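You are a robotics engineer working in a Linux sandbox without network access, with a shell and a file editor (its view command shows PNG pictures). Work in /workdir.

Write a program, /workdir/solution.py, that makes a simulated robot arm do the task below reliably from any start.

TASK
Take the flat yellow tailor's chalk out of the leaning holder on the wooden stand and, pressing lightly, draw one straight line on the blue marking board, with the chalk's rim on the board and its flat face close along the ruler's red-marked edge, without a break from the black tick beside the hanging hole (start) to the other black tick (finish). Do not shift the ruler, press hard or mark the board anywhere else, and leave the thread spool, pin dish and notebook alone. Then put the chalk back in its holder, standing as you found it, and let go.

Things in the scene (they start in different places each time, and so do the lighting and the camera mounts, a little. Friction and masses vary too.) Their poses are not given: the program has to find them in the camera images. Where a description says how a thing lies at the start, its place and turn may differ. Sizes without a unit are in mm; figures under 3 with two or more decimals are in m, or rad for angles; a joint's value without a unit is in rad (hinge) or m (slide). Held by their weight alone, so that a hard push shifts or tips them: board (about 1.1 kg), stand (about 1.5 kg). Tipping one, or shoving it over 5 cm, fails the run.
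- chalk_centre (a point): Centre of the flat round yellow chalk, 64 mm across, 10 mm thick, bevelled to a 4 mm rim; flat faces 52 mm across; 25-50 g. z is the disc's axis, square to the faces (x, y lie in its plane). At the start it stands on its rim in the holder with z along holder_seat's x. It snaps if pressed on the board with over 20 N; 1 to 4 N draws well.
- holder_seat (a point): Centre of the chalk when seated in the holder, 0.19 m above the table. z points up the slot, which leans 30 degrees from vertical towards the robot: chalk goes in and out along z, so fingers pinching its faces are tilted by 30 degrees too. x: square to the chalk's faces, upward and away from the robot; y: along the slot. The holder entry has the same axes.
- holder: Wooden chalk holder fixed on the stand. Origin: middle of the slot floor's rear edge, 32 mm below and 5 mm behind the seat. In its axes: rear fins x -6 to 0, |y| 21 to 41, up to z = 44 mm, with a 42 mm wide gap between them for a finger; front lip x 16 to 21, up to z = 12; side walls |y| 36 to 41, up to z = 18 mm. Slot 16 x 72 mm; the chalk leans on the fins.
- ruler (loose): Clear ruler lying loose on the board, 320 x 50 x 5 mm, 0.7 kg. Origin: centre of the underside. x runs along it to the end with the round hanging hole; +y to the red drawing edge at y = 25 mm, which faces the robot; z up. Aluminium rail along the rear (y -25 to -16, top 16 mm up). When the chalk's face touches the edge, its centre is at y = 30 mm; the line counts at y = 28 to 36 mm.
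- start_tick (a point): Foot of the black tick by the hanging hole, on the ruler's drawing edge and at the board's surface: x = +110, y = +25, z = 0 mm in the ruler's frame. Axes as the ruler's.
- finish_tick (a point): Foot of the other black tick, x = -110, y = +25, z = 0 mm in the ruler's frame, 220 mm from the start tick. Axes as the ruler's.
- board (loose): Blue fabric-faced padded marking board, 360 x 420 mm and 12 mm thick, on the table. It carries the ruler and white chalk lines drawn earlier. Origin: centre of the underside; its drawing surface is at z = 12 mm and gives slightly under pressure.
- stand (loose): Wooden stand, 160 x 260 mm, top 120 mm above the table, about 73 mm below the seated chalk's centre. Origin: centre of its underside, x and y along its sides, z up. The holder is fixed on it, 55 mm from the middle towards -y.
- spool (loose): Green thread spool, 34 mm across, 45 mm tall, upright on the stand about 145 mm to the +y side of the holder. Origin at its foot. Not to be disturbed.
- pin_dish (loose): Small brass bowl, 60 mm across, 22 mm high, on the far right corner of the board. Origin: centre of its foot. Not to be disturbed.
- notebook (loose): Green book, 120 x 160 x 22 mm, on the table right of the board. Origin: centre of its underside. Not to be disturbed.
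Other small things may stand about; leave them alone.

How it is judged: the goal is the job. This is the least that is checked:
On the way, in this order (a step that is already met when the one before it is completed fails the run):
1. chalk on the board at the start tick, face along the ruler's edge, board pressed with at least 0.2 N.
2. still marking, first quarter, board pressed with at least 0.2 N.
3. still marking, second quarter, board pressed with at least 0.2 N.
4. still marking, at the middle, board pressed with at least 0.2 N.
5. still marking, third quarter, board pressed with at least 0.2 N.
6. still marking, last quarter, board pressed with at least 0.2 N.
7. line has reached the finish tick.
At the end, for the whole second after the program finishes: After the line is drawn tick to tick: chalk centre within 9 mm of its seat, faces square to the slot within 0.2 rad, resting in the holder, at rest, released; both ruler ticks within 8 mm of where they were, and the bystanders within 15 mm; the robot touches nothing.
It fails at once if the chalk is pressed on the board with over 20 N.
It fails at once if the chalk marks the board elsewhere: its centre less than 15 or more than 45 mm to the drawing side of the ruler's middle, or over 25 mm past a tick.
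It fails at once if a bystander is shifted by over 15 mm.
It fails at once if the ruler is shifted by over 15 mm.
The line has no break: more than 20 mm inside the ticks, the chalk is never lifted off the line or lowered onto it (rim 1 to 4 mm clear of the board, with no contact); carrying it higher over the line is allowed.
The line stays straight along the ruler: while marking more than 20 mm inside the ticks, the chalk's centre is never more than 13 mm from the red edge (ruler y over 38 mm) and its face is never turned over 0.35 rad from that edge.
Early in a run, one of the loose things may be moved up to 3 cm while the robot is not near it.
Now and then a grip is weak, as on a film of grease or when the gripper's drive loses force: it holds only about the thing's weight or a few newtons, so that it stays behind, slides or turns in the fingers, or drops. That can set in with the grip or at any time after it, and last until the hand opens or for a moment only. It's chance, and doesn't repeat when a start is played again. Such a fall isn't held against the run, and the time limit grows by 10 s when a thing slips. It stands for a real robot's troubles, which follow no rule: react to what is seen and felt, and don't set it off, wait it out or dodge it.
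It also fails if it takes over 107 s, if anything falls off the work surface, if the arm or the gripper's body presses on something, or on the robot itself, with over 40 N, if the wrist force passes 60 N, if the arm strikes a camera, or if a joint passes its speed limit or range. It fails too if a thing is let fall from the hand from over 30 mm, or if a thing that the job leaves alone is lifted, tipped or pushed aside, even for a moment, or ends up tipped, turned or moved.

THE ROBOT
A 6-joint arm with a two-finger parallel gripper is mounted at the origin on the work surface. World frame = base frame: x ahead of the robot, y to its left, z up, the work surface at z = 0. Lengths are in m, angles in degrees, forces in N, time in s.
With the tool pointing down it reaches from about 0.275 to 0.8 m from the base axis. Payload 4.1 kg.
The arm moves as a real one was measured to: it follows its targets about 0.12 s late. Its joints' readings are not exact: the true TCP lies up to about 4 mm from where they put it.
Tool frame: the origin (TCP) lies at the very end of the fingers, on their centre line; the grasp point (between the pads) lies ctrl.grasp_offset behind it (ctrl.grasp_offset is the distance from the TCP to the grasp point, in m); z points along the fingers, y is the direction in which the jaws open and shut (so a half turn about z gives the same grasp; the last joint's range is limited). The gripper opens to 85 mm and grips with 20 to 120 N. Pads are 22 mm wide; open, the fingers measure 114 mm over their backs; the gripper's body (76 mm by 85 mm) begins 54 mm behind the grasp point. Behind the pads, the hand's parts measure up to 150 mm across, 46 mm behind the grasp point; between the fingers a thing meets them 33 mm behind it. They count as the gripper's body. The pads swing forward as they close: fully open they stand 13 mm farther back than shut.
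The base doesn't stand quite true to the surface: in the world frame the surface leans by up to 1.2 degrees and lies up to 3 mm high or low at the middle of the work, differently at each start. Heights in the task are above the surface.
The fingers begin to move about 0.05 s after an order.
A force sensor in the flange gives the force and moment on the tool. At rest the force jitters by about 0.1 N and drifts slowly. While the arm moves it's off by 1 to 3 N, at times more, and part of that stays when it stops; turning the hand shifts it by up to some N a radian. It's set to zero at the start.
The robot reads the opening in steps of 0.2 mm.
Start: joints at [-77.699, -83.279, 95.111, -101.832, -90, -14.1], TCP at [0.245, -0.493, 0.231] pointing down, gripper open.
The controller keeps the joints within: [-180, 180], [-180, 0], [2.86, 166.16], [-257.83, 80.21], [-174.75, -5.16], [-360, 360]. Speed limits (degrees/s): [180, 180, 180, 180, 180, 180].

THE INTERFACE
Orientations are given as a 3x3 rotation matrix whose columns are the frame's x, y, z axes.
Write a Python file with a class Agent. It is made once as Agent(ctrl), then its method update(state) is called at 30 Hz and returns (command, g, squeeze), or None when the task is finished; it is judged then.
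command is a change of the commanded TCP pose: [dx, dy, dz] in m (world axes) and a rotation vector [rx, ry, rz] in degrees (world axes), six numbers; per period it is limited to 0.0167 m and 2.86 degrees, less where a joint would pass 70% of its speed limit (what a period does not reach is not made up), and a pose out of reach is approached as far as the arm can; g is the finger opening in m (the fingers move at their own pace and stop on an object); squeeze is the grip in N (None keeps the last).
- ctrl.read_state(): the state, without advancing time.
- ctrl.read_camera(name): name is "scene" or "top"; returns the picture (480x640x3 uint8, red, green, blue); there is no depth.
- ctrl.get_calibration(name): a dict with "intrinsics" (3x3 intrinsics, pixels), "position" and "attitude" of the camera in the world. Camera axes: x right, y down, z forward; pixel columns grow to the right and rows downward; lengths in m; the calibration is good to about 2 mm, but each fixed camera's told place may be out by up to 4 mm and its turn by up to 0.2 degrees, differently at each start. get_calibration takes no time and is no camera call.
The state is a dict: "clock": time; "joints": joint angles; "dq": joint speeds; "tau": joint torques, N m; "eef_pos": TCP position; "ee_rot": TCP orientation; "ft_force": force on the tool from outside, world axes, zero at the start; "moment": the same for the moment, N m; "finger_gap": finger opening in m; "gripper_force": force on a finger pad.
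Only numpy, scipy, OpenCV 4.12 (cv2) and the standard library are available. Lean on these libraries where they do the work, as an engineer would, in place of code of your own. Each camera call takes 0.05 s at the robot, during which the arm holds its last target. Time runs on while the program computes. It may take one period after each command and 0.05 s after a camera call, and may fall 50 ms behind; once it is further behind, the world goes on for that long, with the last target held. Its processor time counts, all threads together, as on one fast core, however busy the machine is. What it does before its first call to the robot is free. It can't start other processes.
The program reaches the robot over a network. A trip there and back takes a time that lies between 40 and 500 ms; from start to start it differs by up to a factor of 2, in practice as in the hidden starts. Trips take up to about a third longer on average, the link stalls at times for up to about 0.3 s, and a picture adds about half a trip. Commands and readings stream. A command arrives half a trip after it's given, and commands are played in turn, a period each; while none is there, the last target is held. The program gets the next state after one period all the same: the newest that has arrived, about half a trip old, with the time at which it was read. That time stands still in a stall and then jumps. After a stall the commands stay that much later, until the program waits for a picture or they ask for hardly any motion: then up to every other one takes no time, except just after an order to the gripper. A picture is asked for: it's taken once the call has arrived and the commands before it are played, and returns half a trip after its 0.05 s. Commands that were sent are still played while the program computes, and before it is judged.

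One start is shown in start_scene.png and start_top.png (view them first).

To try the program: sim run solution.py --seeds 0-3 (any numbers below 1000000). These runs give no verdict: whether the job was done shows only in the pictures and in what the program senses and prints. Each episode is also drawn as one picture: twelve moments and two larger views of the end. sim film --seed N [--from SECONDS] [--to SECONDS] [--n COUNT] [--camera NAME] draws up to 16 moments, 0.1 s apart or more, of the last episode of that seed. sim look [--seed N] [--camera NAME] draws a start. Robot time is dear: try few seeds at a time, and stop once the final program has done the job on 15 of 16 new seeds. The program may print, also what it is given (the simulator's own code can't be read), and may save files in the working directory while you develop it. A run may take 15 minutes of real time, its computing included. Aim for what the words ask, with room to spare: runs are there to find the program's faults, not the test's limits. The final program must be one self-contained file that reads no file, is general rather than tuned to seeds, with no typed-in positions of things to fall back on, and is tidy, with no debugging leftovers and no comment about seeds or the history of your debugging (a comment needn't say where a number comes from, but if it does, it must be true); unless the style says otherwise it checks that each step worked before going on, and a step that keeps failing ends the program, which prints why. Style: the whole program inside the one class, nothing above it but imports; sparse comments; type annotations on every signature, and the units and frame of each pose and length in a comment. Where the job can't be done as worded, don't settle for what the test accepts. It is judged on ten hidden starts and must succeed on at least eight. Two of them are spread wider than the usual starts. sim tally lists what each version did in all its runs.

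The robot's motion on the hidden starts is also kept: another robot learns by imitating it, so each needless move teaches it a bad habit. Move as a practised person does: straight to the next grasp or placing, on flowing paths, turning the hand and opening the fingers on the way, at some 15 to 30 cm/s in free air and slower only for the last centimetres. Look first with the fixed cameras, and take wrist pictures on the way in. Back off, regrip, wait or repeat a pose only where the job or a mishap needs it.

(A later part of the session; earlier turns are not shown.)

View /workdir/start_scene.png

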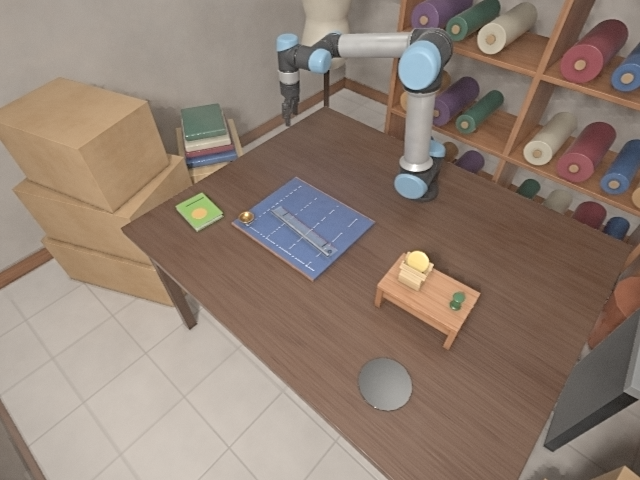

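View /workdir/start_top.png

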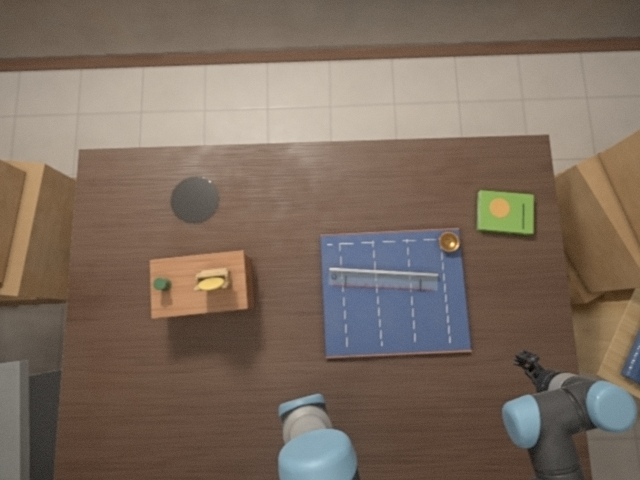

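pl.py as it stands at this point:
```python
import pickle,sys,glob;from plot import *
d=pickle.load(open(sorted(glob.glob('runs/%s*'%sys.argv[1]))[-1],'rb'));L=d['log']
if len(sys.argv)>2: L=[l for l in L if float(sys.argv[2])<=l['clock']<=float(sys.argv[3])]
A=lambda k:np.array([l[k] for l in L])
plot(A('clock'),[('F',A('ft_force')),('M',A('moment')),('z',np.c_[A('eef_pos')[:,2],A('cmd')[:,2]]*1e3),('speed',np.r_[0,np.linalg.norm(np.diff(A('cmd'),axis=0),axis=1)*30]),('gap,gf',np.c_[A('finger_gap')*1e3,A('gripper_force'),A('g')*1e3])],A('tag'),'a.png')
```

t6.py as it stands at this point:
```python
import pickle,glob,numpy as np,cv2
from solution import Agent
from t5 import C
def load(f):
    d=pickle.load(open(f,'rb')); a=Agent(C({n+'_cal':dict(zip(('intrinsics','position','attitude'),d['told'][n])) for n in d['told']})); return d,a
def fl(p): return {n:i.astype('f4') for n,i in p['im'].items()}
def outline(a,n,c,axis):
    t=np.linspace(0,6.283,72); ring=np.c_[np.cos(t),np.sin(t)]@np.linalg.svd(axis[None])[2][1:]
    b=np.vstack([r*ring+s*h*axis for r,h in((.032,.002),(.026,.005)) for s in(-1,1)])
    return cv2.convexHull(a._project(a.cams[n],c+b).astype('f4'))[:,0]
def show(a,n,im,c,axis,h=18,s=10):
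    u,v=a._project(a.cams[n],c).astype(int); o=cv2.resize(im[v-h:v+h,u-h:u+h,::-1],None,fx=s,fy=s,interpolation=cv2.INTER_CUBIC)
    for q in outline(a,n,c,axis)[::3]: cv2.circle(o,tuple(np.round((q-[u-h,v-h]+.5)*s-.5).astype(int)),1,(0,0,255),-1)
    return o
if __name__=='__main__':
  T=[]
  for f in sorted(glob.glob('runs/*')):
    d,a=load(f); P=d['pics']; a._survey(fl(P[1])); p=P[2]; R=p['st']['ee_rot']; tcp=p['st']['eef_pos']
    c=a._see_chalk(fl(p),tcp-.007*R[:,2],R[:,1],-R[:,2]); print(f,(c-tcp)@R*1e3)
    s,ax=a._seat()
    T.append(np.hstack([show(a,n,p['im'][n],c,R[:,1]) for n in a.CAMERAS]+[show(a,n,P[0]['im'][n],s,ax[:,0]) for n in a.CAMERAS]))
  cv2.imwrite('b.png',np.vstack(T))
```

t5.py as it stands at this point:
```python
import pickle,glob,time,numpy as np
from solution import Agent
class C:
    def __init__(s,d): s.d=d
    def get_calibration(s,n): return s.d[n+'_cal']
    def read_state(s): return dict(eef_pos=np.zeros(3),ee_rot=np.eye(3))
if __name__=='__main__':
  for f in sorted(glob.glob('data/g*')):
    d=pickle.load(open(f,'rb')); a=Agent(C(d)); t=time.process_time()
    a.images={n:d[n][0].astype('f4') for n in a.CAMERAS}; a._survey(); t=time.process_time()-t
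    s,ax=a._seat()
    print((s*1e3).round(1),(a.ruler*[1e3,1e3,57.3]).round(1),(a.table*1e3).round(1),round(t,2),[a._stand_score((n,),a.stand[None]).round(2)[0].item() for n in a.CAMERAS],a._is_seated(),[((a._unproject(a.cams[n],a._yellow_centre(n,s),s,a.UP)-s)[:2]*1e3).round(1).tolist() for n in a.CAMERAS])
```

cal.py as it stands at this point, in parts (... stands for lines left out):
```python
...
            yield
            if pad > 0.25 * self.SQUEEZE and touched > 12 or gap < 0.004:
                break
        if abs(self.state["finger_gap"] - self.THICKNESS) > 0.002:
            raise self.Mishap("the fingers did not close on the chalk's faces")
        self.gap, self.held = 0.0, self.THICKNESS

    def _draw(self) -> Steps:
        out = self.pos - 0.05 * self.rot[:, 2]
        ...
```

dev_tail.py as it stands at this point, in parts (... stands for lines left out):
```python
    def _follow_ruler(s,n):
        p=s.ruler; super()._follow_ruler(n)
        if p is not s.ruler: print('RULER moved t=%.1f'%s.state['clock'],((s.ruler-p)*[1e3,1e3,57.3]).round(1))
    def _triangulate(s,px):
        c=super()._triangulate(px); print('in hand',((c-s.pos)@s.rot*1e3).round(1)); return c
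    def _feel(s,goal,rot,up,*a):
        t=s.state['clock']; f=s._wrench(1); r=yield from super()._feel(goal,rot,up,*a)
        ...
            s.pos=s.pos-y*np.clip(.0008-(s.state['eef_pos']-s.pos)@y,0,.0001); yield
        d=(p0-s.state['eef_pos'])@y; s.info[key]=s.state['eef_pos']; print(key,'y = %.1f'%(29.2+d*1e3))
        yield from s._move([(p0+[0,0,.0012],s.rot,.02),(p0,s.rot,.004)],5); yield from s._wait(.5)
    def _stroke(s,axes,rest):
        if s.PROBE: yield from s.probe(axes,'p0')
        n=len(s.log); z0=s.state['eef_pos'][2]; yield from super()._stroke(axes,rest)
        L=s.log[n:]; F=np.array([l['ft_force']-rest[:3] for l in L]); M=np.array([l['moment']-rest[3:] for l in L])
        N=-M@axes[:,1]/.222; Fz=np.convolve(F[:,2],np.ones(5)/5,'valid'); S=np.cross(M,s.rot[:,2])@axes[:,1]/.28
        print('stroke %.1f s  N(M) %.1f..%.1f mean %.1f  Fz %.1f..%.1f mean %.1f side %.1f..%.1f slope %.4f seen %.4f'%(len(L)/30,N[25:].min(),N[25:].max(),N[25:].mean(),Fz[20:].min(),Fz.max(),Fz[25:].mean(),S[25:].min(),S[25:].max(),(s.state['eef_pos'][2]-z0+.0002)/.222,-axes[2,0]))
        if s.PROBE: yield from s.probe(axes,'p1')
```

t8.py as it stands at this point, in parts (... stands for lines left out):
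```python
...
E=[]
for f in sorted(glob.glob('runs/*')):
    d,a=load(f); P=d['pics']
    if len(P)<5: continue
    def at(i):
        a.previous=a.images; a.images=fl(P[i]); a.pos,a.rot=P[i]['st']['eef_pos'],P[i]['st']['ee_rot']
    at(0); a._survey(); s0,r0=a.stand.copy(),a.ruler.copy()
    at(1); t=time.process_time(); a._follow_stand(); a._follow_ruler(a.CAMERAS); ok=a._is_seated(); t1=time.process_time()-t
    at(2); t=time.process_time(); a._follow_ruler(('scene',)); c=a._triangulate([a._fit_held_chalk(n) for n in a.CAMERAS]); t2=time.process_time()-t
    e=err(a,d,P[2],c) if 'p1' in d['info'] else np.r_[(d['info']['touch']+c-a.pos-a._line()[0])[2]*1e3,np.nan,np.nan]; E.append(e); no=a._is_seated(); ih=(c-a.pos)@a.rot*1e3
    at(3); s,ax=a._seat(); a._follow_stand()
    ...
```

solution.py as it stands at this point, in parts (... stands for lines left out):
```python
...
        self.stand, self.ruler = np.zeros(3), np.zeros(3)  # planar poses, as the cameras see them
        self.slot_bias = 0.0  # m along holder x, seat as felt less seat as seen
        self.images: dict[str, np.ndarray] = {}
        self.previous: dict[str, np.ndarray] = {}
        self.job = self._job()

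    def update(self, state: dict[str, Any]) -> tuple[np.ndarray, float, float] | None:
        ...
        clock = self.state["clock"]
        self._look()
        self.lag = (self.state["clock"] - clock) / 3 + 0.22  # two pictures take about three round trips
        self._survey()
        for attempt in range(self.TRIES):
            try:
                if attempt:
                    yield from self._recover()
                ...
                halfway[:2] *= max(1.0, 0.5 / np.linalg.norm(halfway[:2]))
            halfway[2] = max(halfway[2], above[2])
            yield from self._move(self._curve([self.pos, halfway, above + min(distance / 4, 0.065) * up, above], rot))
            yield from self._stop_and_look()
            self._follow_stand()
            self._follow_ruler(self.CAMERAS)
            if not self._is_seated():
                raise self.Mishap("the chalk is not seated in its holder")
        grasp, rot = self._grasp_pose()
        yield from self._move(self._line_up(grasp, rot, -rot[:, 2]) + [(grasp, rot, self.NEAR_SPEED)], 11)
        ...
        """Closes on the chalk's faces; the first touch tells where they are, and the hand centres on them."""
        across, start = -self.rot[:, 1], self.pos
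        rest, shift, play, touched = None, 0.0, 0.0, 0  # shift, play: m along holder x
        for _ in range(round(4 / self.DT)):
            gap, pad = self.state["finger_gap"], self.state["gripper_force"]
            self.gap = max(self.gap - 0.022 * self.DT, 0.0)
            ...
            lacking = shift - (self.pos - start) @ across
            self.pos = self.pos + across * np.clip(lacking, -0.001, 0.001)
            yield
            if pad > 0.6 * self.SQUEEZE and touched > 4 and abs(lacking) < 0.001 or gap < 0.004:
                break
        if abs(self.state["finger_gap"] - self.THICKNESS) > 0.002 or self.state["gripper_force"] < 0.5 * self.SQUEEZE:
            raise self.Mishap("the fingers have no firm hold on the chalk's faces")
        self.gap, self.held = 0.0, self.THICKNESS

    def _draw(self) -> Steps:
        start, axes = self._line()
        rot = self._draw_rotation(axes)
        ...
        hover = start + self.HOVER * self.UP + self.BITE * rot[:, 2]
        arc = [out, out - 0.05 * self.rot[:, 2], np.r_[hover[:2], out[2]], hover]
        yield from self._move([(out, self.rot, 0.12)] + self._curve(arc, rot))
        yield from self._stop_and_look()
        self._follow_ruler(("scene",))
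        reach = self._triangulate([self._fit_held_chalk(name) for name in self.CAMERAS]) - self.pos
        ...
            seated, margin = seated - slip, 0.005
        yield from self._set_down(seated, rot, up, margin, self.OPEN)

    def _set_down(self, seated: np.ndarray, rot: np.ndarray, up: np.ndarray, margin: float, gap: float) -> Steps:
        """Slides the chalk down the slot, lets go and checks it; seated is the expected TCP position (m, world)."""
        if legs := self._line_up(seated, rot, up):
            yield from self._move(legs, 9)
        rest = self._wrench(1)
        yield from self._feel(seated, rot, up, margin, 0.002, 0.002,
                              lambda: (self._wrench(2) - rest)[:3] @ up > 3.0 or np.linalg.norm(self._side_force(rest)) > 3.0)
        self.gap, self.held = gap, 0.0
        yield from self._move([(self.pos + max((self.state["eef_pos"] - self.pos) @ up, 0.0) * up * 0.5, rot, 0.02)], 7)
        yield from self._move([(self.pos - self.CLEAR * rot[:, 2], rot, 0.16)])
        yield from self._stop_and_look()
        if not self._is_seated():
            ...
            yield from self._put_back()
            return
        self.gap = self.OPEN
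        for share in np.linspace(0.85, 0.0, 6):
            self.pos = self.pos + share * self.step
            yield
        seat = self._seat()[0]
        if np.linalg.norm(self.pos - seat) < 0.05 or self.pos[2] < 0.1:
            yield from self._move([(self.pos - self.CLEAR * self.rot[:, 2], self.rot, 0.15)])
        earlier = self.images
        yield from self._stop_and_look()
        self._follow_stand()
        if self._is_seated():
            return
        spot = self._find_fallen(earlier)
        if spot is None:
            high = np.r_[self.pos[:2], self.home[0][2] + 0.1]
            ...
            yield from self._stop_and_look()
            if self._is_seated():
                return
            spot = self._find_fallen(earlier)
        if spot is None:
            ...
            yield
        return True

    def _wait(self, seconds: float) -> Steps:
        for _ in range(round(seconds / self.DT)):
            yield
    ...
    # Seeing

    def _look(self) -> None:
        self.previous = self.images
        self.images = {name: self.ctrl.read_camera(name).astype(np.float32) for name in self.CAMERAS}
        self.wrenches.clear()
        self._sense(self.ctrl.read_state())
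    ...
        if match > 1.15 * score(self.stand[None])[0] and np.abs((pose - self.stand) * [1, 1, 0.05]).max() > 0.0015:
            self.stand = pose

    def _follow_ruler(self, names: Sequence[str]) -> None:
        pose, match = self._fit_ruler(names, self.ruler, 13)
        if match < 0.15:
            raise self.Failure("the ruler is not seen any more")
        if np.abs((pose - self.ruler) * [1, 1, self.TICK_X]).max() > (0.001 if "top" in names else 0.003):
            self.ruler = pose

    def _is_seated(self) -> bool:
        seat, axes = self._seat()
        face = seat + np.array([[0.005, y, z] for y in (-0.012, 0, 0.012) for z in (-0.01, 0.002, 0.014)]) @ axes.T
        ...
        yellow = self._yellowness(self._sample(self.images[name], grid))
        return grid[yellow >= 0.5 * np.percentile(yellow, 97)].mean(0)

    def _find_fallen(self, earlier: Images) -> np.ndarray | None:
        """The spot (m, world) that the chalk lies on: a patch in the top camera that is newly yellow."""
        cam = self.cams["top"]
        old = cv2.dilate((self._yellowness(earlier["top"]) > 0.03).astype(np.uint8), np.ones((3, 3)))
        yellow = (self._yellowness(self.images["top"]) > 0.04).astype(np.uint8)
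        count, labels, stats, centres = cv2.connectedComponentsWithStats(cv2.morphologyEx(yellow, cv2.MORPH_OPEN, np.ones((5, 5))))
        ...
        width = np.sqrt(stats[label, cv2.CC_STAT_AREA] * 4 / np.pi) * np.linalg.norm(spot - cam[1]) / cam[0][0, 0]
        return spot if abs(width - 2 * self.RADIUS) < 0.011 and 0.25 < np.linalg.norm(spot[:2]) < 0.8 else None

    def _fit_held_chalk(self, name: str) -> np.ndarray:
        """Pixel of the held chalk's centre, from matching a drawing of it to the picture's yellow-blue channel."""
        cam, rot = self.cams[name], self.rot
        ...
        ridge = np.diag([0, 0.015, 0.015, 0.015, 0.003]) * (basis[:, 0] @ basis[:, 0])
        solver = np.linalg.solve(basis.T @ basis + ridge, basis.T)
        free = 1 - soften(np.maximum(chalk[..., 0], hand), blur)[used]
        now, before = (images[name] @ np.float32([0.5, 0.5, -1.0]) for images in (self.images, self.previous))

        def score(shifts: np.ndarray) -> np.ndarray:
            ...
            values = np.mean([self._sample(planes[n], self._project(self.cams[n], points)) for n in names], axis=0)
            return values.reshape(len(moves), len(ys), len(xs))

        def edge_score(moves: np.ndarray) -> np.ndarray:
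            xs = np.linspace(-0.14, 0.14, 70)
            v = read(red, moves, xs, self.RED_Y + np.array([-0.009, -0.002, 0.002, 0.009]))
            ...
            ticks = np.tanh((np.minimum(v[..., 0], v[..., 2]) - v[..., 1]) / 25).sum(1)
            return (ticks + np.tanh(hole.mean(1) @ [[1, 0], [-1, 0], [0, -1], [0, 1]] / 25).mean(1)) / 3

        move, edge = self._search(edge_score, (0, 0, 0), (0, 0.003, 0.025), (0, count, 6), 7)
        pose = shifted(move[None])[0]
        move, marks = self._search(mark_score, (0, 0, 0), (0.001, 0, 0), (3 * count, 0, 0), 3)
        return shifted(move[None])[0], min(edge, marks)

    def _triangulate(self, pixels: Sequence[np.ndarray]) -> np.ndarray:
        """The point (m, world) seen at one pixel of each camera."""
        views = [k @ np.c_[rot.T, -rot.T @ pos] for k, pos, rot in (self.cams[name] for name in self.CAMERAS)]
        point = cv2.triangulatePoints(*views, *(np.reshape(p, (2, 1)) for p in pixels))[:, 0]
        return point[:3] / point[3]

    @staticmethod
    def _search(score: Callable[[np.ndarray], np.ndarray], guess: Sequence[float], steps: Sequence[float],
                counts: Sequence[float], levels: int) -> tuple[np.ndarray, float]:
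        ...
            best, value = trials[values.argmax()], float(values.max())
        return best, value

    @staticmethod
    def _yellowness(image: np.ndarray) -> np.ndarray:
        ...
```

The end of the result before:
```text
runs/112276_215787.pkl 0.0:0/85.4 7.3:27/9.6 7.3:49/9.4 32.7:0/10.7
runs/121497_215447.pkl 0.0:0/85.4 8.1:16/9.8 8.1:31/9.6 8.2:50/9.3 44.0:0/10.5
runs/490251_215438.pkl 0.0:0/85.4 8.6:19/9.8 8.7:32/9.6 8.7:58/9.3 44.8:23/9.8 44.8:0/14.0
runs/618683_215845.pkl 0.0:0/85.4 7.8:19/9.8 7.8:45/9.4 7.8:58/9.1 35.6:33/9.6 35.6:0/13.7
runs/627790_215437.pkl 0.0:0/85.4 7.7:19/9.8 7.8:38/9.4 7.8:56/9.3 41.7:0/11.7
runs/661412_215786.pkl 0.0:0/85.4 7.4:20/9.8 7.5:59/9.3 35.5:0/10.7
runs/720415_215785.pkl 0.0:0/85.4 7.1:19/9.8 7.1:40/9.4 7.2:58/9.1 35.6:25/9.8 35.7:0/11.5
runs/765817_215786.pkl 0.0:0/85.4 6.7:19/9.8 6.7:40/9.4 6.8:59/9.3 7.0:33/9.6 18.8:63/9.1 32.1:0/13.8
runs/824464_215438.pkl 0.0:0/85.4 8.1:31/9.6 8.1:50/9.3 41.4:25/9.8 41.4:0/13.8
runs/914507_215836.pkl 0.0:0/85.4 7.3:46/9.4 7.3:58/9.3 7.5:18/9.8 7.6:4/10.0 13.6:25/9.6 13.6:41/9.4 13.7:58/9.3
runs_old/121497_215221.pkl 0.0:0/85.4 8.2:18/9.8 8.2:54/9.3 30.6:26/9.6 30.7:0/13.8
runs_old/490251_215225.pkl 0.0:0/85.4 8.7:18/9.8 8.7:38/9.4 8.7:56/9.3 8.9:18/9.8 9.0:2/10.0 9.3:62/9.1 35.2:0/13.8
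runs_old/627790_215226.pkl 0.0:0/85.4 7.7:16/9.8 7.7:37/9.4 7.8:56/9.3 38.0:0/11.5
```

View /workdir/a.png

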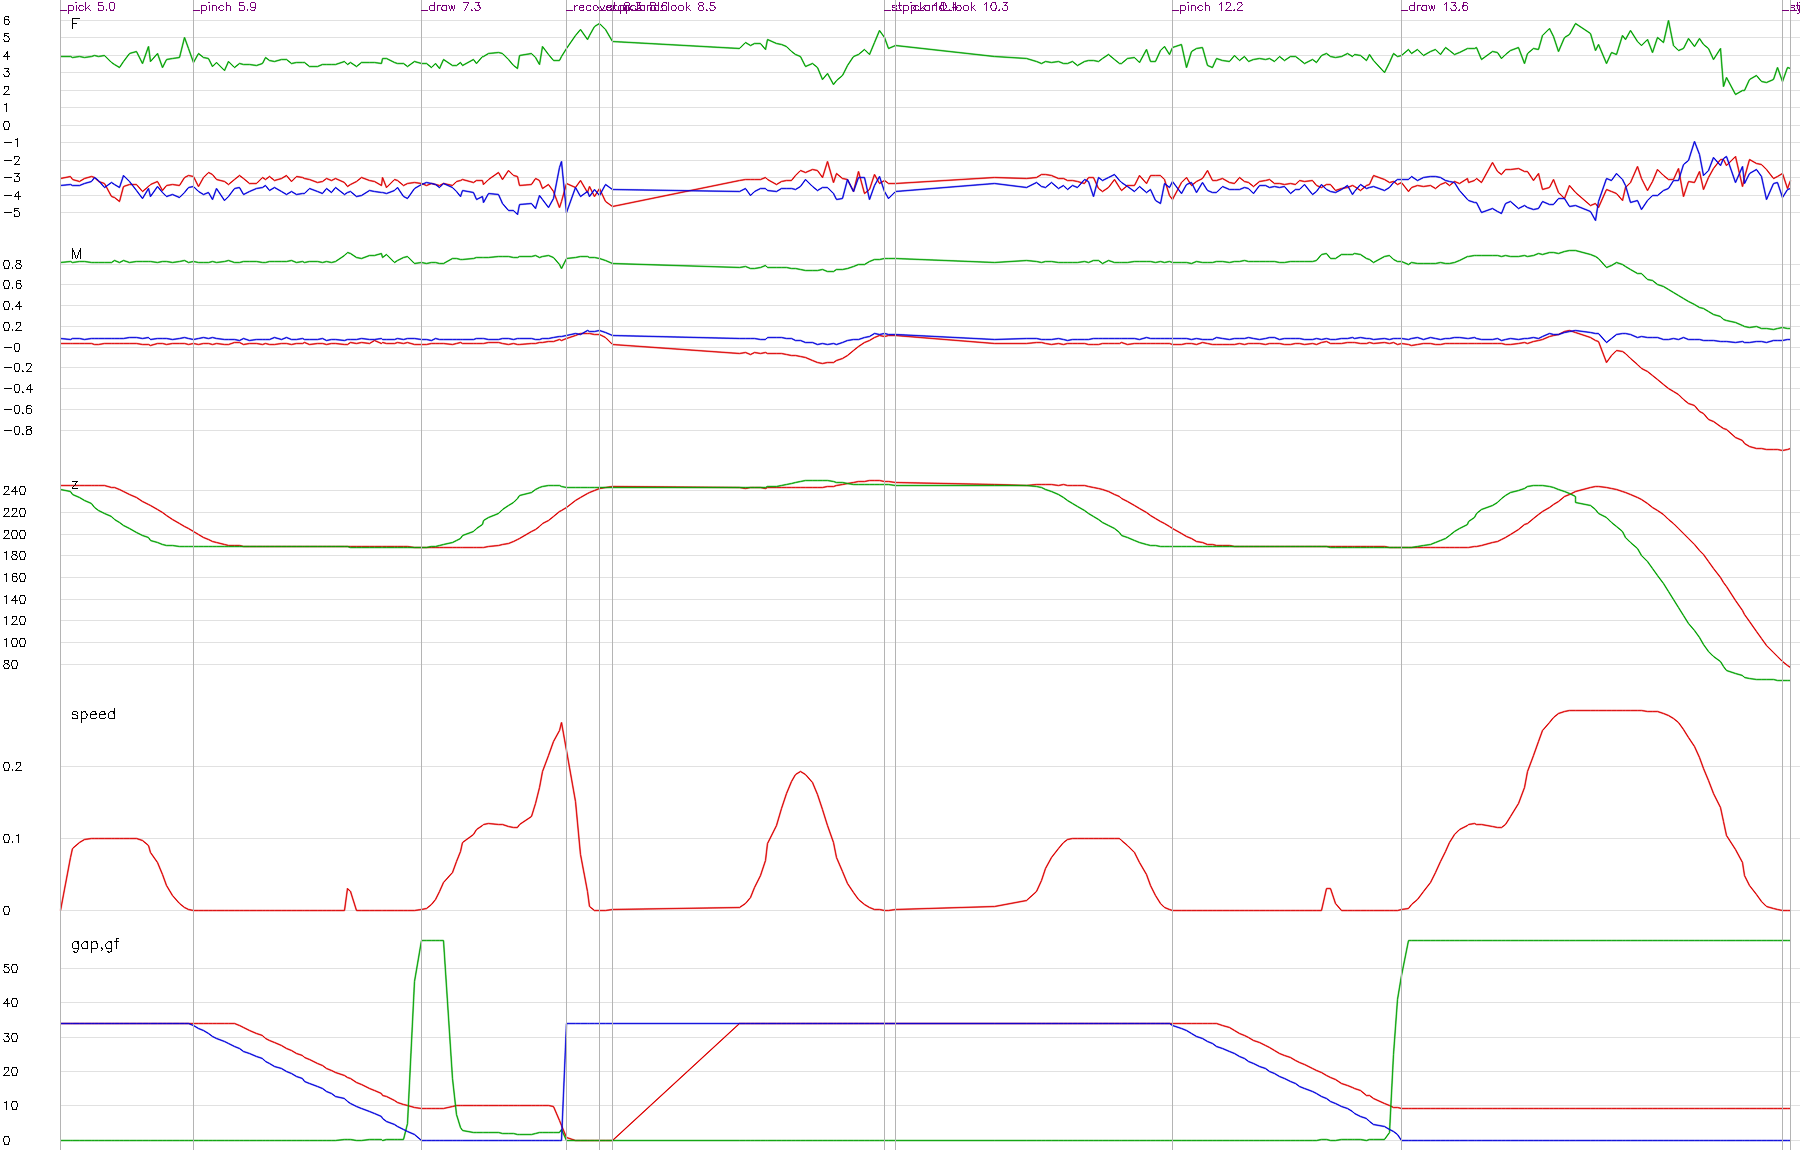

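```bash
cd /workdir; python3 pl.py 618683 31 37; cat > t9.py <<'E'
from t6 import *
rng=np.random.default_rng(0); T=[]
for f in sorted(glob.glob('runs/*')):
    d,a=load(f); P=d['pics']; a.images=fl(P[0]); a._survey(); r0,s0=a.ruler.copy(),a.stand.copy()
    k=4 if '914507' in f else 2
    o=[]
    for i,names in ((1,a.CAMERAS),(k,('scene',)),(k,a.CAMERAS)):
        a.images=fl(P[i]); e=[]
        for t in range(5):
            g=r0+np.r_[rng.uniform(-.021,.021,2),rng.uniform(-.1,.1)]; p,m=a._fit_ruler(names,g,13); e.append(np.r_[(p-r0)[:2]@a._axes(r0[2])[:2,:2]*1e3,(p-r0)[2]*110,m])
        o.append(e[np.abs(np.array(e)[:,:3]).max(1).argmax()].round(2).tolist())
    es=[]
    for i in (1,3):
        a.images=fl(P[i]); e=[]
        for t in range(5):
            a.stand=s0+np.r_[rng.uniform(-.021,.021,2),rng.uniform(-.1,.1)]; a._follow_stand(); e.append(np.abs((a.stand-s0)*[1e3,1e3,57]).max())
        es.append(round(max(e),1))
    print(f[5:11],o,es)
    T.append(np.clip(128+2*(fl(P[1])['top']-fl(P[0])['top']),0,255)[120:400,90:560].astype('u1'))
cv2.imwrite('b.png',np.vstack([np.hstack(T[i:i+3]) for i in (0,3,6)]))
E
OMP_NUM_THREADS=1 python3 t9.py
```

View /workdir/a.png

View /workdir/b.png

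```text
112276 [[0.14, -0.45, 0.49, 0.62], [0.42, -0.93, 0.83, 0.51], [-0.4, -0.81, -0.16, 0.45]] [np.float64(0.4), np.float64(0.6)]
121497 [[0.05, -0.42, -0.3, 0.62], [0.02, -0.65, -0.06, 0.48], [-0.22, -0.68, 0.14, 0.43]] [np.float64(0.4), np.float64(0.4)]
490251 [[1.02, -0.16, -0.12, 0.57], [2.09, -0.15, 0.07, 0.5], [1.64, 0.27, 0.06, 0.4]] [np.float64(1.5), np.float64(1.5)]
618683 [[-0.43, -0.06, -0.2, 0.62], [-0.86, -0.47, -0.08, 0.41], [-0.72, 0.17, -1.45, 0.32]] [np.float64(0.5), np.float64(0.5)]
627790 [[0.19, 0.09, -0.45, 0.62], [0.41, -1.1, -0.27, 0.4], [-0.28, -1.05, -1.33, 0.2]] [np.float64(0.7), np.float64(0.6)]
661412 [[0.41, -0.29, 0.14, 0.55], [0.38, -0.61, 0.67, 0.43], [-0.18, -0.89, -0.29, 0.23]] [np.float64(0.2), np.float64(0.3)]
720415 [[38.6, 48.72, -1.94, 0.18], [-1.15, -0.23, 0.19, 0.4], [-0.69, 1.0, 0.74, 0.28]] [np.float64(1.2), np.float64(1.0)]
765817 [[0.23, -0.1, 0.01, 0.59], [0.66, -0.23, 0.01, 0.48], [0.29, -0.65, -0.75, 0.39]] [np.float64(0.5), np.float64(1.2)]
824464 [[0.21, -0.49, 0.1, 0.61], [0.44, -1.15, -0.07, 0.5], [-0.22, -0.56, 0.43, 0.37]] [np.float64(0.3), np.float64(0.6)]
914507 [[0.55, -0.22, -0.05, 0.6], [44.77, -35.18, -0.8, 0.15], [27.43, -33.19, -0.49, 0.04]] [np.float64(0.6), np.float64(0.6)]
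```

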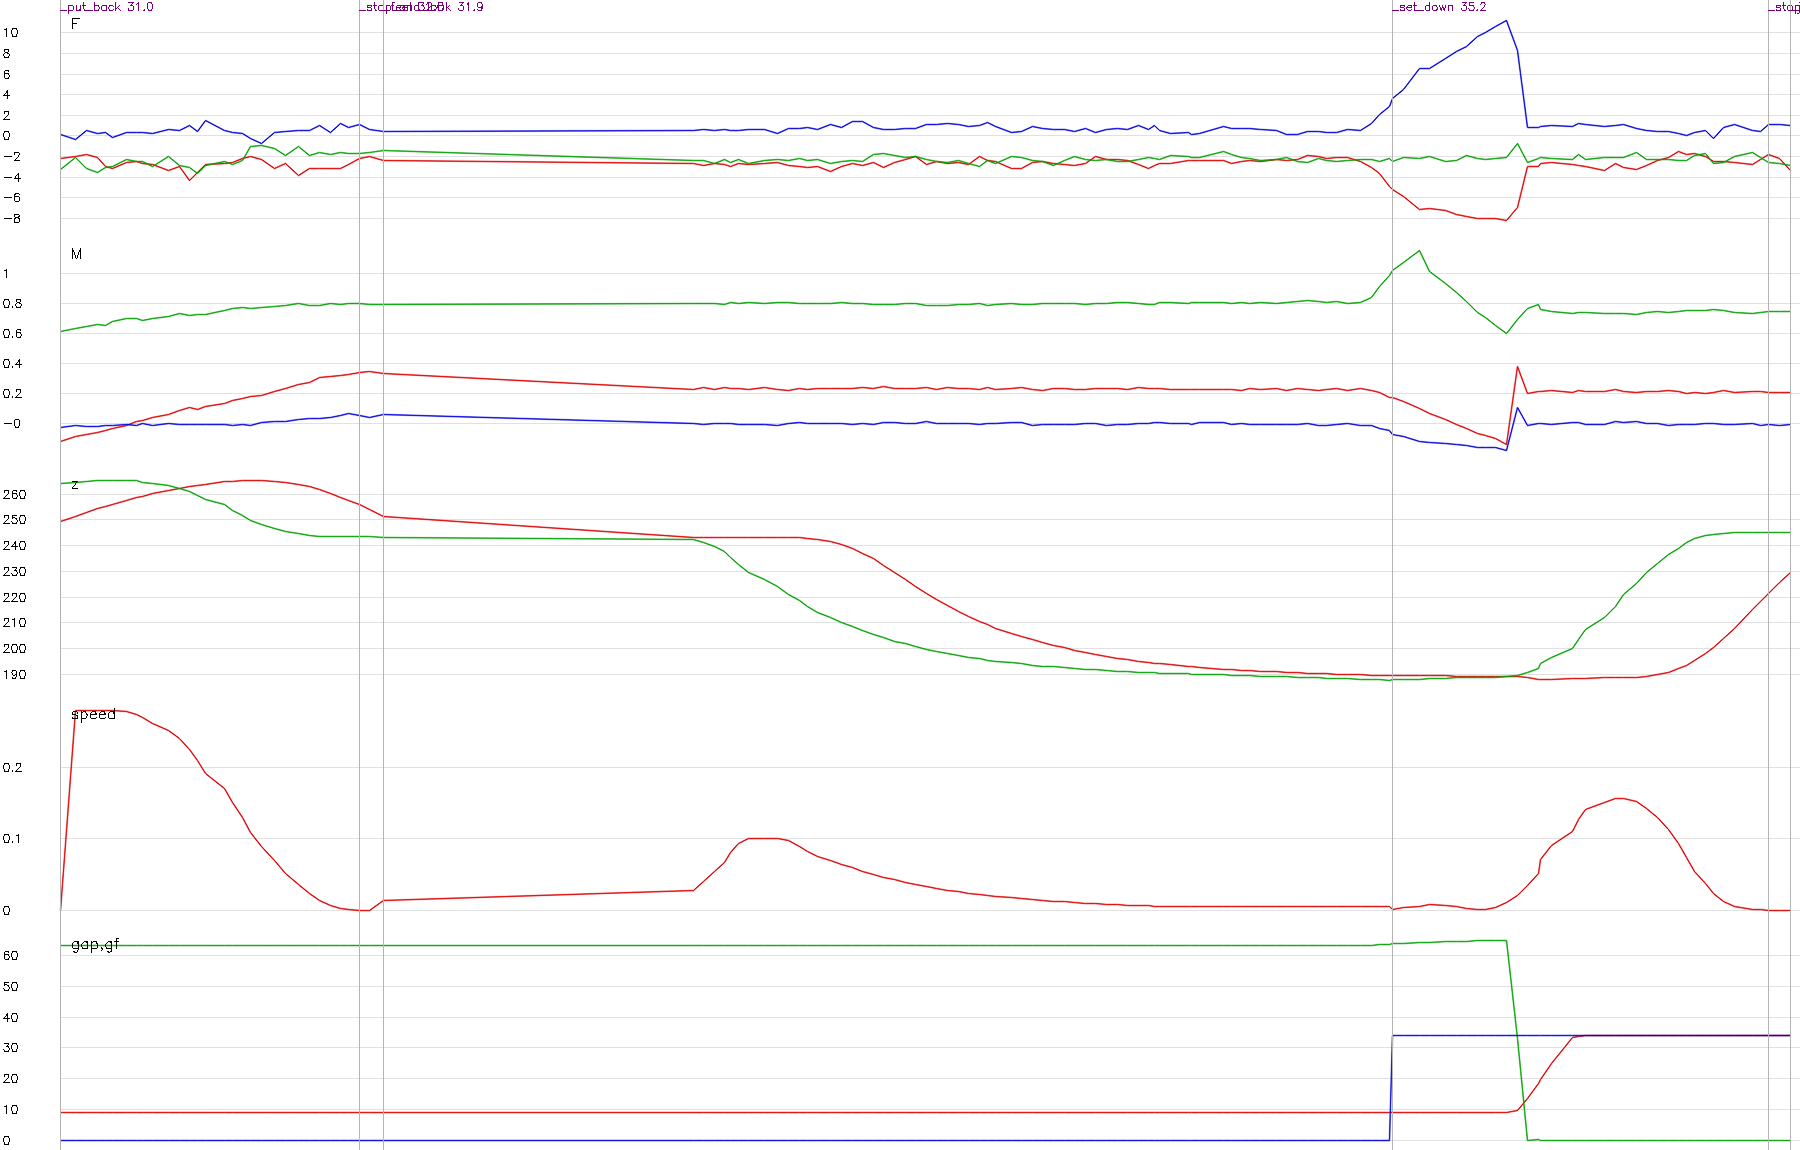

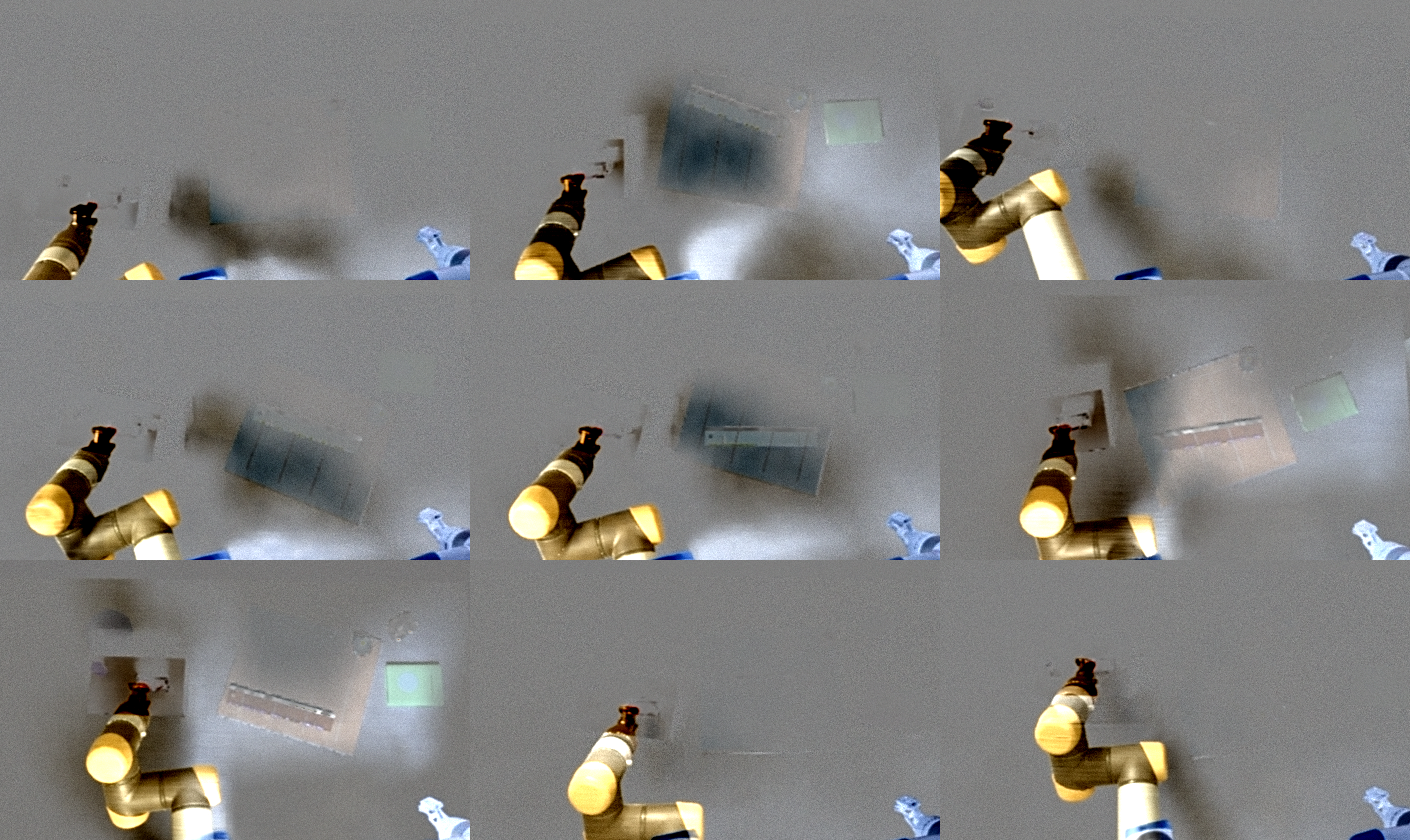

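```bash
cd /workdir; python3 - <<'E'
import pickle,glob,numpy as np
for f in sorted(glob.glob('runs/*')):
    L=pickle.load(open(f,'rb'))['log']; H=[l for l in L if l['tag'] in('_draw','_feel','_stroke','_put_back')]
    print(f,min(l['gripper_force'] for l in H[2:]),max(l['gripper_force'] for l in H))
E
python3 - <<'E'
s=open('/workdir/solution.py').read()
def rep(a,b):
    global s
    assert s.count(a)==1,a
    s=s.replace(a,b)
def between(a,b,new):
    global s
    i=s.index(a); j=s.index(b,i); s=s[:i]+new+s[j:]
rep('''        self.previous: dict[str, np.ndarray] = {}
''','''        self.bare_board, self.bare_holder = self.images, self.images  # pictures with the hand elsewhere
''')
rep('''        self.previous = self.images
''','')
rep('''        self._survey()
        for''','''        self._survey()
        self.bare_board = self.bare_holder = self.images
        for''')
rep('''            self._follow_ruler(self.CAMERAS)
''','''            self._follow_ruler(self.CAMERAS)
            self.bare_board = self.images
''')
rep('''        if abs(self.state["finger_gap"] - self.THICKNESS) > 0.002 or self.state["gripper_force"] < 0.5 * self.SQUEEZE:
            raise self.Mishap("the fingers have no firm hold on the chalk's faces")
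        self.gap, self.held = 0.0, self.THICKNESS
''','''        if abs(self.state["finger_gap"] - self.THICKNESS) > 0.002:
            raise self.Mishap("the fingers did not close on the chalk's faces")
        self.gap, self.held = 0.0, self.THICKNESS
''')
rep("if pad > 0.6 * self.SQUEEZE and touched > 4 and abs(lacking) < 0.001 or gap < 0.004:","if self._is_firm() and abs(lacking) < 0.001 or gap < 0.004:")
rep("for _ in range(round(4 / self.DT)):","for _ in range(round((1.6 + self.lag) / self.DT)):")
between('    def _draw(self)','    def _set_down','''    def _regrip(self) -> Steps:
        """Opens and shuts the fingers on the chalk while the holder or the board carries it."""
        print("The grip is weak: gripping again.")
        for room in (0.006, 0.012):  # m
            self.gap = self.THICKNESS + room
            yield from self._wait(0.12 + 12 * room)
            self.gap = 0.0
            yield from self._wait(self.lag + 0.25)
            if self._is_firm():
                return
        raise self.Failure("the grip stays weak")

    def _carry_to_board(self) -> Steps:
        start, axes = self._line()
        rot, grasp = self._draw_rotation(axes), (self.pos, self.rot, self.NEAR_SPEED)
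        up = -self.rot[:, 2]
        out, hover = self.pos + 0.05 * up, start + self.HOVER * self.UP + self.BITE * rot[:, 2]
        legs = [(out, self.rot, 0.12)] + self._curve([out, out + 0.05 * up, np.r_[hover[:2], out[2]], hover], rot)
        for _ in range(self.TRIES):
            if not self._is_firm():
                yield from self._regrip()
            for _ in self._move(legs):
                yield
                if not self._is_firm() and np.linalg.norm(self.pos - grasp[0]) < 0.012:
                    yield from self._brake(4)
                    yield from self._move([grasp], 7)
                    yield from self._wait(self.lag)
                    break
            else:
                return
        raise self.Failure("the grip gives way each time the chalk is lifted")

    def _draw(self) -> Steps:
        yield from self._carry_to_board()
        yield from self._stop_and_look()
        self.bare_holder = self.images
        self._follow_ruler(("scene",))
        reach = self._see_held_chalk() - self.pos
        start, axes = self._line()
        landing, rot = start - reach, self._draw_rotation(axes)
        if np.linalg.norm((landing - self.pos)[:2]) > 0.012:
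            yield from self._move([(landing + self.HOVER * self.UP, rot, self.NEAR_SPEED)], 9)
            yield from self._wait(self.lag)
        rest = self._wrench(1)

        def landed() -> bool:
            pressure, height = self._pressure(rest, axes, 0.0), self.pos[2] - landing[2]
            if pressure < 0.25:
                rest[:] += 0.08 * (self._wrench(1) - rest)
            return pressure > 0.6 and height < 0.012 or height < 0.0 and not self._is_firm()

        holds = yield from self._feel(landing, rot, self.UP, 0.004, 0.007, 0.0007, landed)
        finish = (self.pos - 2 * self.LINE_X * axes[:, 0])[:2]
        for _ in range(self.TRIES):
            if not (holds and self._is_firm()):
                yield from self._regrip()
                yield from self._stop_and_look()
                behind = (self._see_held_chalk() - start) @ axes[:, 0] + 2 * self.LINE_X
                finish = (self.pos - max(behind, 0.001) * axes[:, 0])[:2]
            holds = yield from self._stroke(finish, axes, rest)
            if holds:
                self.drawn = True
                return
        raise self.Failure("the chalk keeps slipping on the line")

    def _stroke(self, finish: np.ndarray, axes: np.ndarray, rest: np.ndarray) -> Steps:
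        """Draws until the TCP is over finish (m, world xy); returns False, standing still, if the grip gives way.

        A Kalman filter learns the surface's height and slope from the pressure.
        """
        ahead = -axes[:, 0] * [1, 1, 0] / np.linalg.norm(axes[:2, 0])
        away = np.cross(ahead, self.UP)
        origin = self.pos * [1, 1, 0]
        length = (finish - origin[:2]) @ ahead[:2]
        surface = np.array([self.state["eef_pos"][2], -axes[2, 0]])  # TCP's world z at bare contact (m), its slope
        spread = np.diag([0.0003, 0.008]) ** 2
        sent = seen = speed = side = 0.0  # m along the line, m/s, m away from the ruler
        slack = 0.0  # s with too little pressure
        while True:
            if not self.stale:
                moved = (self.state["eef_pos"] - origin) @ ahead - seen
                seen += moved
                press = self._pressure(rest, axes, np.clip(seen / 0.001, 0.0, 1.0))
                slack = slack + self.DT if press < 0.6 * self.PRESS else 0.0
                advance = np.array([[1.0, moved], [0.0, 1.0]])
                surface = advance @ surface
                spread = advance @ spread @ advance.T + np.diag([0.000012**2, 0.01**2 * abs(moved)])
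                gain = spread[0] / (spread[0, 0] + 0.0001**2)
                surface += gain * (self.state["eef_pos"][2] + press * self.BOARD_GIVE - surface[0])
                surface[1] = np.clip(surface[1], -0.03, 0.03)
                spread -= np.outer(gain, spread[0])
                if seen > 0.003 and self._side_force(rest) @ away > 0.5:  # give way to the ruler
                    side = min(max(side, (self.state["eef_pos"] - origin) @ away + 0.0008), 0.004)
            holds = self._is_firm() and slack < 1.0 + self.lag
            if holds and seen > length - 0.001 or not holds and speed == 0.0:
                return holds
            limit = min(self.DRAW_SPEED, 0.015 + 1.4 * max(seen, 0.0), np.sqrt(0.2 * max(length - sent, 0.0)))
            speed = min(speed + 0.05 * self.DT, limit) if holds else max(speed - 0.4 * self.DT, 0.0)
            sent = min(sent + speed * self.DT, length)
            height = surface[0] + surface[1] * (sent - seen) - self.PRESS * (self.BOARD_GIVE + self.ARM_GIVE)
            self.pos = origin + sent * ahead + side * away + height * self.UP
            yield

    def _put_back(self) -> Steps:
        seated, rot = self._grasp_pose(0.0)
        up, across = -rot[:, 2], -rot[:, 1]
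        above, lifted = seated + self.CLEAR * up, self.pos + 0.02 * self.UP
        arc = [lifted, np.r_[lifted[:2], above[2]], above + 0.07 * up, above]
        yield from self._move([(lifted, self.rot, 0.12)] + self._curve(arc, rot))
        yield from self._stop_and_look()
        expected = self._seat()[0] + self.CLEAR * up + self.PLAY * across
        pixel = self._fit_held_chalk("scene", self.bare_holder)
        slip = self._unproject(self.cams["scene"], pixel, expected, across) - expected
        self._follow_stand()
        seated, rot = self._grasp_pose(0.0)
        margin = 0.002
        if np.linalg.norm(slip) > 0.005:  # finger and chalk share the sideways misfit
            aside = slip - (slip @ up) * up
            seated, margin = seated - slip + 0.4 * aside, 0.004 + np.linalg.norm(aside)
        yield from self._set_down(seated, rot, up, margin, self.OPEN)

''')
rep('''        yield from self._feel(seated, rot, up, margin, 0.002, 0.002,
                              lambda: (self._wrench(2) - rest)[:3] @ up > 3.0 or np.linalg.norm(self._side_force(rest)) > 3.0)
        self.gap, self.held = gap, 0.0
        yield from self._move([(self.pos + max((self.state["eef_pos"] - self.pos) @ up, 0.0) * up * 0.5, rot, 0.02)], 7)
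''','''
        def stopped() -> bool:
            pushed = (self._wrench(2) - rest)[:3] @ up > 3.0 or np.linalg.norm(self._side_force(rest)) > 2.0
            return pushed and (self.pos - seated) @ up < 0.04

        yield from self._feel(seated, rot, up, margin, 0.0, 0.002, stopped)
        self.gap, self.held = gap, 0.0
        yield from self._wait(0.2)
''')
rep('''        for share in np.linspace(0.85, 0.0, 6):
            self.pos = self.pos + share * self.step
            yield
''','''        yield from self._brake(8)
''')
rep('''    def _wait(self''','''    def _brake(self, periods: int) -> Steps:
        step = self.step
        for share in np.linspace(1, 0, periods + 1)[1:]:
            self.pos = self.pos + share * step
            yield

    def _is_firm(self) -> bool:
        return bool(self.state["gripper_force"] > 0.7 * self.SQUEEZE)

    def _wait(self''')
rep('''    def _fit_held_chalk(self, name: str) -> np.ndarray:''','''    def _see_held_chalk(self) -> np.ndarray:
        """The centre (m, world) of the chalk held over the board."""
        views = [k @ np.c_[rot.T, -rot.T @ pos] for k, pos, rot in (self.cams[name] for name in self.CAMERAS)]
        point = cv2.triangulatePoints(*views, *(self._fit_held_chalk(name, self.bare_board) for name in self.CAMERAS))
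        return point[:3, 0] / point[3, 0]

    def _fit_held_chalk(self, name: str, background: Images) -> np.ndarray:''')
rep("(self.images, self.previous)","(self.images, background)")
between('    def _triangulate','    @staticmethod','')
between('    def _follow_ruler','    def _is_seated','''    def _follow_ruler(self, names: Sequence[str]) -> None:
        """Takes over the ruler's pose if it clearly shows somewhere else."""
        pose, match = self._fit_ruler(names, self.ruler, 13)
        if match > 0.2 and np.abs((pose - self.ruler) * [1, 1, self.TICK_X]).max() > (0.0015 if "top" in names else 0.003):
            self.ruler = pose

''')
rep('''        def edge_score(moves''','''        def stripe_score(moves: np.ndarray) -> np.ndarray:
            v = read(red, moves, np.linspace(-0.14, 0.14, 70), self.RED_Y + np.array([-0.012, 0.0, 0.012]))
            v = v.reshape(len(moves), 3, 7, 10).mean(3)
            return np.tanh((v[:, 1] - np.maximum(v[:, 0], v[:, 2])) / 10).mean(1)

        def edge_score(moves''')
rep('''        move, edge = self._search(edge_score, (0, 0, 0), (0, 0.003, 0.025), (0, count, 6), 7)
        pose = shifted(move[None])[0]
''','''        move, stripe = self._search(stripe_score, (0, 0, 0), (0, 0.003, 0.025), (0, count, 6), 3)
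        pose = shifted(self._search(edge_score, move, (0, 0.001, 0.008), (0, 2, 2), 5)[0][None])[0]
''')
rep("min(edge, marks)","min(stripe, marks)")
rep('''        earlier = self.images
        yield from self._stop_and_look()
        self._follow_stand()''','''        yield from self._stop_and_look()
        self._follow_stand()''')
s=s.replace("self._find_fallen(earlier)","self._find_fallen()")
rep("def _find_fallen(self, earlier: Images)","def _find_fallen(self)")
rep('''        cam = self.cams["top"]
        old''','''        cam, earlier = self.cams["top"], self.bare_board
        old''')
open('/workdir/solution.py','w').write(s)
d=open('/workdir/dev_tail.py').read()
d=d.replace('''def _triangulate(s,px):
        c=super()._triangulate(px)''','''def _see_held_chalk(s):
        c=super()._see_held_chalk()''').replace("def _stroke(s,axes,rest)","def _stroke(s,fin,axes,rest)").replace("yield from super()._stroke(axes,rest)","r=yield from super()._stroke(fin,axes,rest)\n        if len(s.log)-n<40: return r").replace("        if s.PROBE: yield from s.probe(axes,'p1')\n","        if s.PROBE and r: yield from s.probe(axes,'p1')\n        return r\n")
open('/workdir/dev_tail.py','w').write(d)
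E
sed -i 's/a.previous=a.images; /a.bare_board=a.bare_holder=a.images; /; s/a._triangulate(\[a._fit_held_chalk(n) for n in a.CAMERAS\])/a._see_held_chalk()/; s/a._fit_held_chalk(.scene.)/a._fit_held_chalk("scene",a.bare_holder)/; s/if len(P)<5: continue/if len(P)!=5 or "touch" not in d["info"]: continue/' t8.py
export OMP_NUM_THREADS=1; python3 t9.py; python3 t8.py; python3 t5.py | cut -c1-80
```

```text
runs/112276_215787.pkl 58.30697676166892 58.89154412783682
runs/121497_215447.pkl 0.0 60.06041962886229
runs/490251_215438.pkl 0.0 59.55570617225021
runs/618683_215845.pkl 58.31937833223492 63.783911783248186
runs/627790_215437.pkl 0.0 59.954299363307655
runs/661412_215786.pkl 58.31537857884541 58.90302288578823
runs/720415_215785.pkl 58.32242286298424 58.597829311620444
runs/765817_215786.pkl 28.536860360763967 63.01448504906148
runs/824464_215438.pkl 0.0 59.72229726888145
runs/914507_215836.pkl 1.588259506970644 58.347503046970814
112276 [[-0.03, -0.5, 0.2, 0.76], [0.41, -0.9, 0.97, 0.45], [-0.22, -0.84, -0.35, 0.39]] [np.float64(0.5), np.float64(0.6)]
121497 [[0.16, -0.5, -0.12, 0.79], [-0.06, -0.8, 0.24, 0.49], [0.0, -0.71, 0.42, 0.42]] [np.float64(0.3), np.float64(0.4)]
490251 [[0.93, -0.28, -0.08, 0.67], [-42.03, -36.65, -0.57, 0.09], [1.52, 0.12, 0.05, 0.28]] [np.float64(1.5), np.float64(1.5)]
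618683 [[-0.35, -0.03, -0.39, 0.74], [7.48, -38.3, -0.52, 0.16], [-0.58, 1.33, -3.07, 0.26]] [np.float64(0.7), np.float64(0.3)]
627790 [[0.56, 0.16, -0.07, 0.69], [0.6, -1.04, -0.33, 0.4], [0.14, -1.36, 1.24, 0.25]] [np.float64(0.6), np.float64(0.9)]
661412 [[0.39, -0.22, 0.18, 0.69], [0.39, -0.78, 0.5, 0.39], [0.09, -0.81, 1.47, 0.28]] [np.float64(0.2), np.float64(0.2)]
720415 [[-0.31, 0.04, -0.72, 0.7], [-1.14, -0.16, 0.11, 0.33], [-1.03, 0.66, 0.69, 0.24]] [np.float64(1.2), np.float64(1.0)]
765817 [[0.26, -0.18, -0.42, 0.75], [0.52, -0.19, -0.47, 0.56], [0.32, -0.61, -0.95, 0.41]] [np.float64(0.6), np.float64(1.2)]
824464 [[0.18, -0.56, -0.17, 0.65], [0.51, -1.08, -0.16, 0.45], [-0.26, -0.46, -0.12, 0.19]] [np.float64(0.3), np.float64(0.7)]
914507 [[0.28, -0.24, -0.58, 0.6], [43.85, -37.93, 0.07, 0.18], [27.6, -37.55, -1.96, 0.01]] [np.float64(0.4), np.float64(0.5)]
runs/112276_215787.pkl [ 3.3  0.7 -0.4] ih [ -3.5  -2.2 -15.8] slip [ 0.  -0.6  3.7] True False True [0. 0. 0.] [0. 0. 0.] 0.08 0.07
runs/121497_215447.pkl [ 0.3  0.7 -0.2] ih [ -1.4   0.7 -10.8] slip [-0.  -0.2  2.4] True False True [0. 0. 0.] [0. 0. 0.] 0.07 0.08
runs/490251_215438.pkl [ 2.4  0.2 -0.4] ih [ -0.7  -1.6 -12.5] slip [-0.  -2.3  1.5] True False True [0. 0. 0.] [0. 0. 0.] 0.07 0.06
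runs/618683_215845.pkl [ 3.4 -0.2 -0.9] ih [-3.3 -4.4 -6.6] slip [-0.  -1.7 -1.3] True False True [0. 0. 0.] [0. 0. 0.] 0.07 0.07
runs/627790_215437.pkl [ 2.5  0.5 -0.7] ih [  0.4   0.6 -11.1] slip [ 0.  -3.   1.2] True False True [0. 0. 0.] [0. 0. 0.] 0.08 0.07
runs/661412_215786.pkl [-0.2  1.2  0.3] ih [ 0.6 -1.2 -8.7] slip [-0.   0.   1.7] True False True [0. 0. 0.] [0. 0. 0.] 0.07 0.06
runs/720415_215785.pkl [-1.9 -0.  -1.9] ih [ 4.   0.5 -8.3] slip [0.  0.9 2.7] True False True [0. 0. 0.] [0. 0. 0.] 0.12 0.11
runs/765817_215786.pkl [0.9 0.3 1. ] ih [  1.9   1.6 -13. ] slip [0.  0.6 3.8] True False True [0. 0. 0.] [0. 0. 0.] 0.09 0.07
runs/824464_215438.pkl [ 2.3 -0.6 -0.4] ih [ -5.4  -4.2 -14.3] slip [ 0.  -1.5  1.4] True False True [0. 0. 0.] [0. 0. 0.] 0.11 0.1
[ 1.43376396  0.31402385 -0.39426747] [1.69342468 0.52274508 0.76179768]
[506.  198.2 196.6] [ 498.5 -210.5   88.9] [ 1.4  1.6 10.4] 0.12 [0.670000016689
[457.8 259.1 194.3] [ 635.2 -137.4   68. ] [ 0.3 -3.4  3.4] 0.09 [0.709999978542
[377.3 285.4 196.5] [ 569.7 -167.3   75.2] [ 0.8 -7.9  8.1] 0.07 [0.589999973773
[589.  180.9 194.5] [ 533.5 -222.6   43.7] [-0.  -1.1  7.7] 0.07 [0.639999985694
[491.6 341.7 189.5] [ 637.4 -230.7   80.6] [-0.5 11.3 -7.8] 0.07 [0.600000023841
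[474.8 377.7 196.3] [ 585.  -273.9   44.6] [ 0.5 -5.6  7.7] 0.07 [0.670000016689
[556.6 352.5 197.4] [ 571.1 -187.4   73.1] [ 0.6 -1.3 14. ] 0.07 [0.550000011920
[519.8 254.1 192.6] [ 528.4 -249.9   69.9] [ 0.1  0.8 -2. ] 0.07 [0.649999976158
[526.6 211.3 193.8] [ 513.4 -147.8   99.1] [0.1 0.4 3.7] 0.07 [0.699999988079071
[567.8 192.1 193.3] [ 533.8 -159.6   74.7] [ 0.8  5.9 -3.6] 0.09 [0.620000004768
[500.  136.2 195.4] [ 613.1 -233.6   95. ] [ 0.8 -4.2  7.5] 0.08 [0.5, 0.5400000
[526.6 163.2 191.1] [ 414.8 -226.6   77.5] [-0.7  0.3 -6.5] 0.07 [0.649999976158
[593.7 184.4 194.1] [ 529.5 -245.4   74.3] [ 0.4 11.8  1.2] 0.06 [0.479999989271
[435.8 166.  192.6] [ 520.8 -204.1   78.1] [-0.3 -0.5 -0.4] 0.06 [0.689999997615
[489.5 329.1 191.1] [ 607.8 -104.4   98.3] [-0.4  3.1 -6.1] 0.07 [0.540000021457
[603.3 178.7 195. ] [ 489.5 -259.7   56.8] [1.  8.8 2.2] 0.07 [0.540000021457672
```

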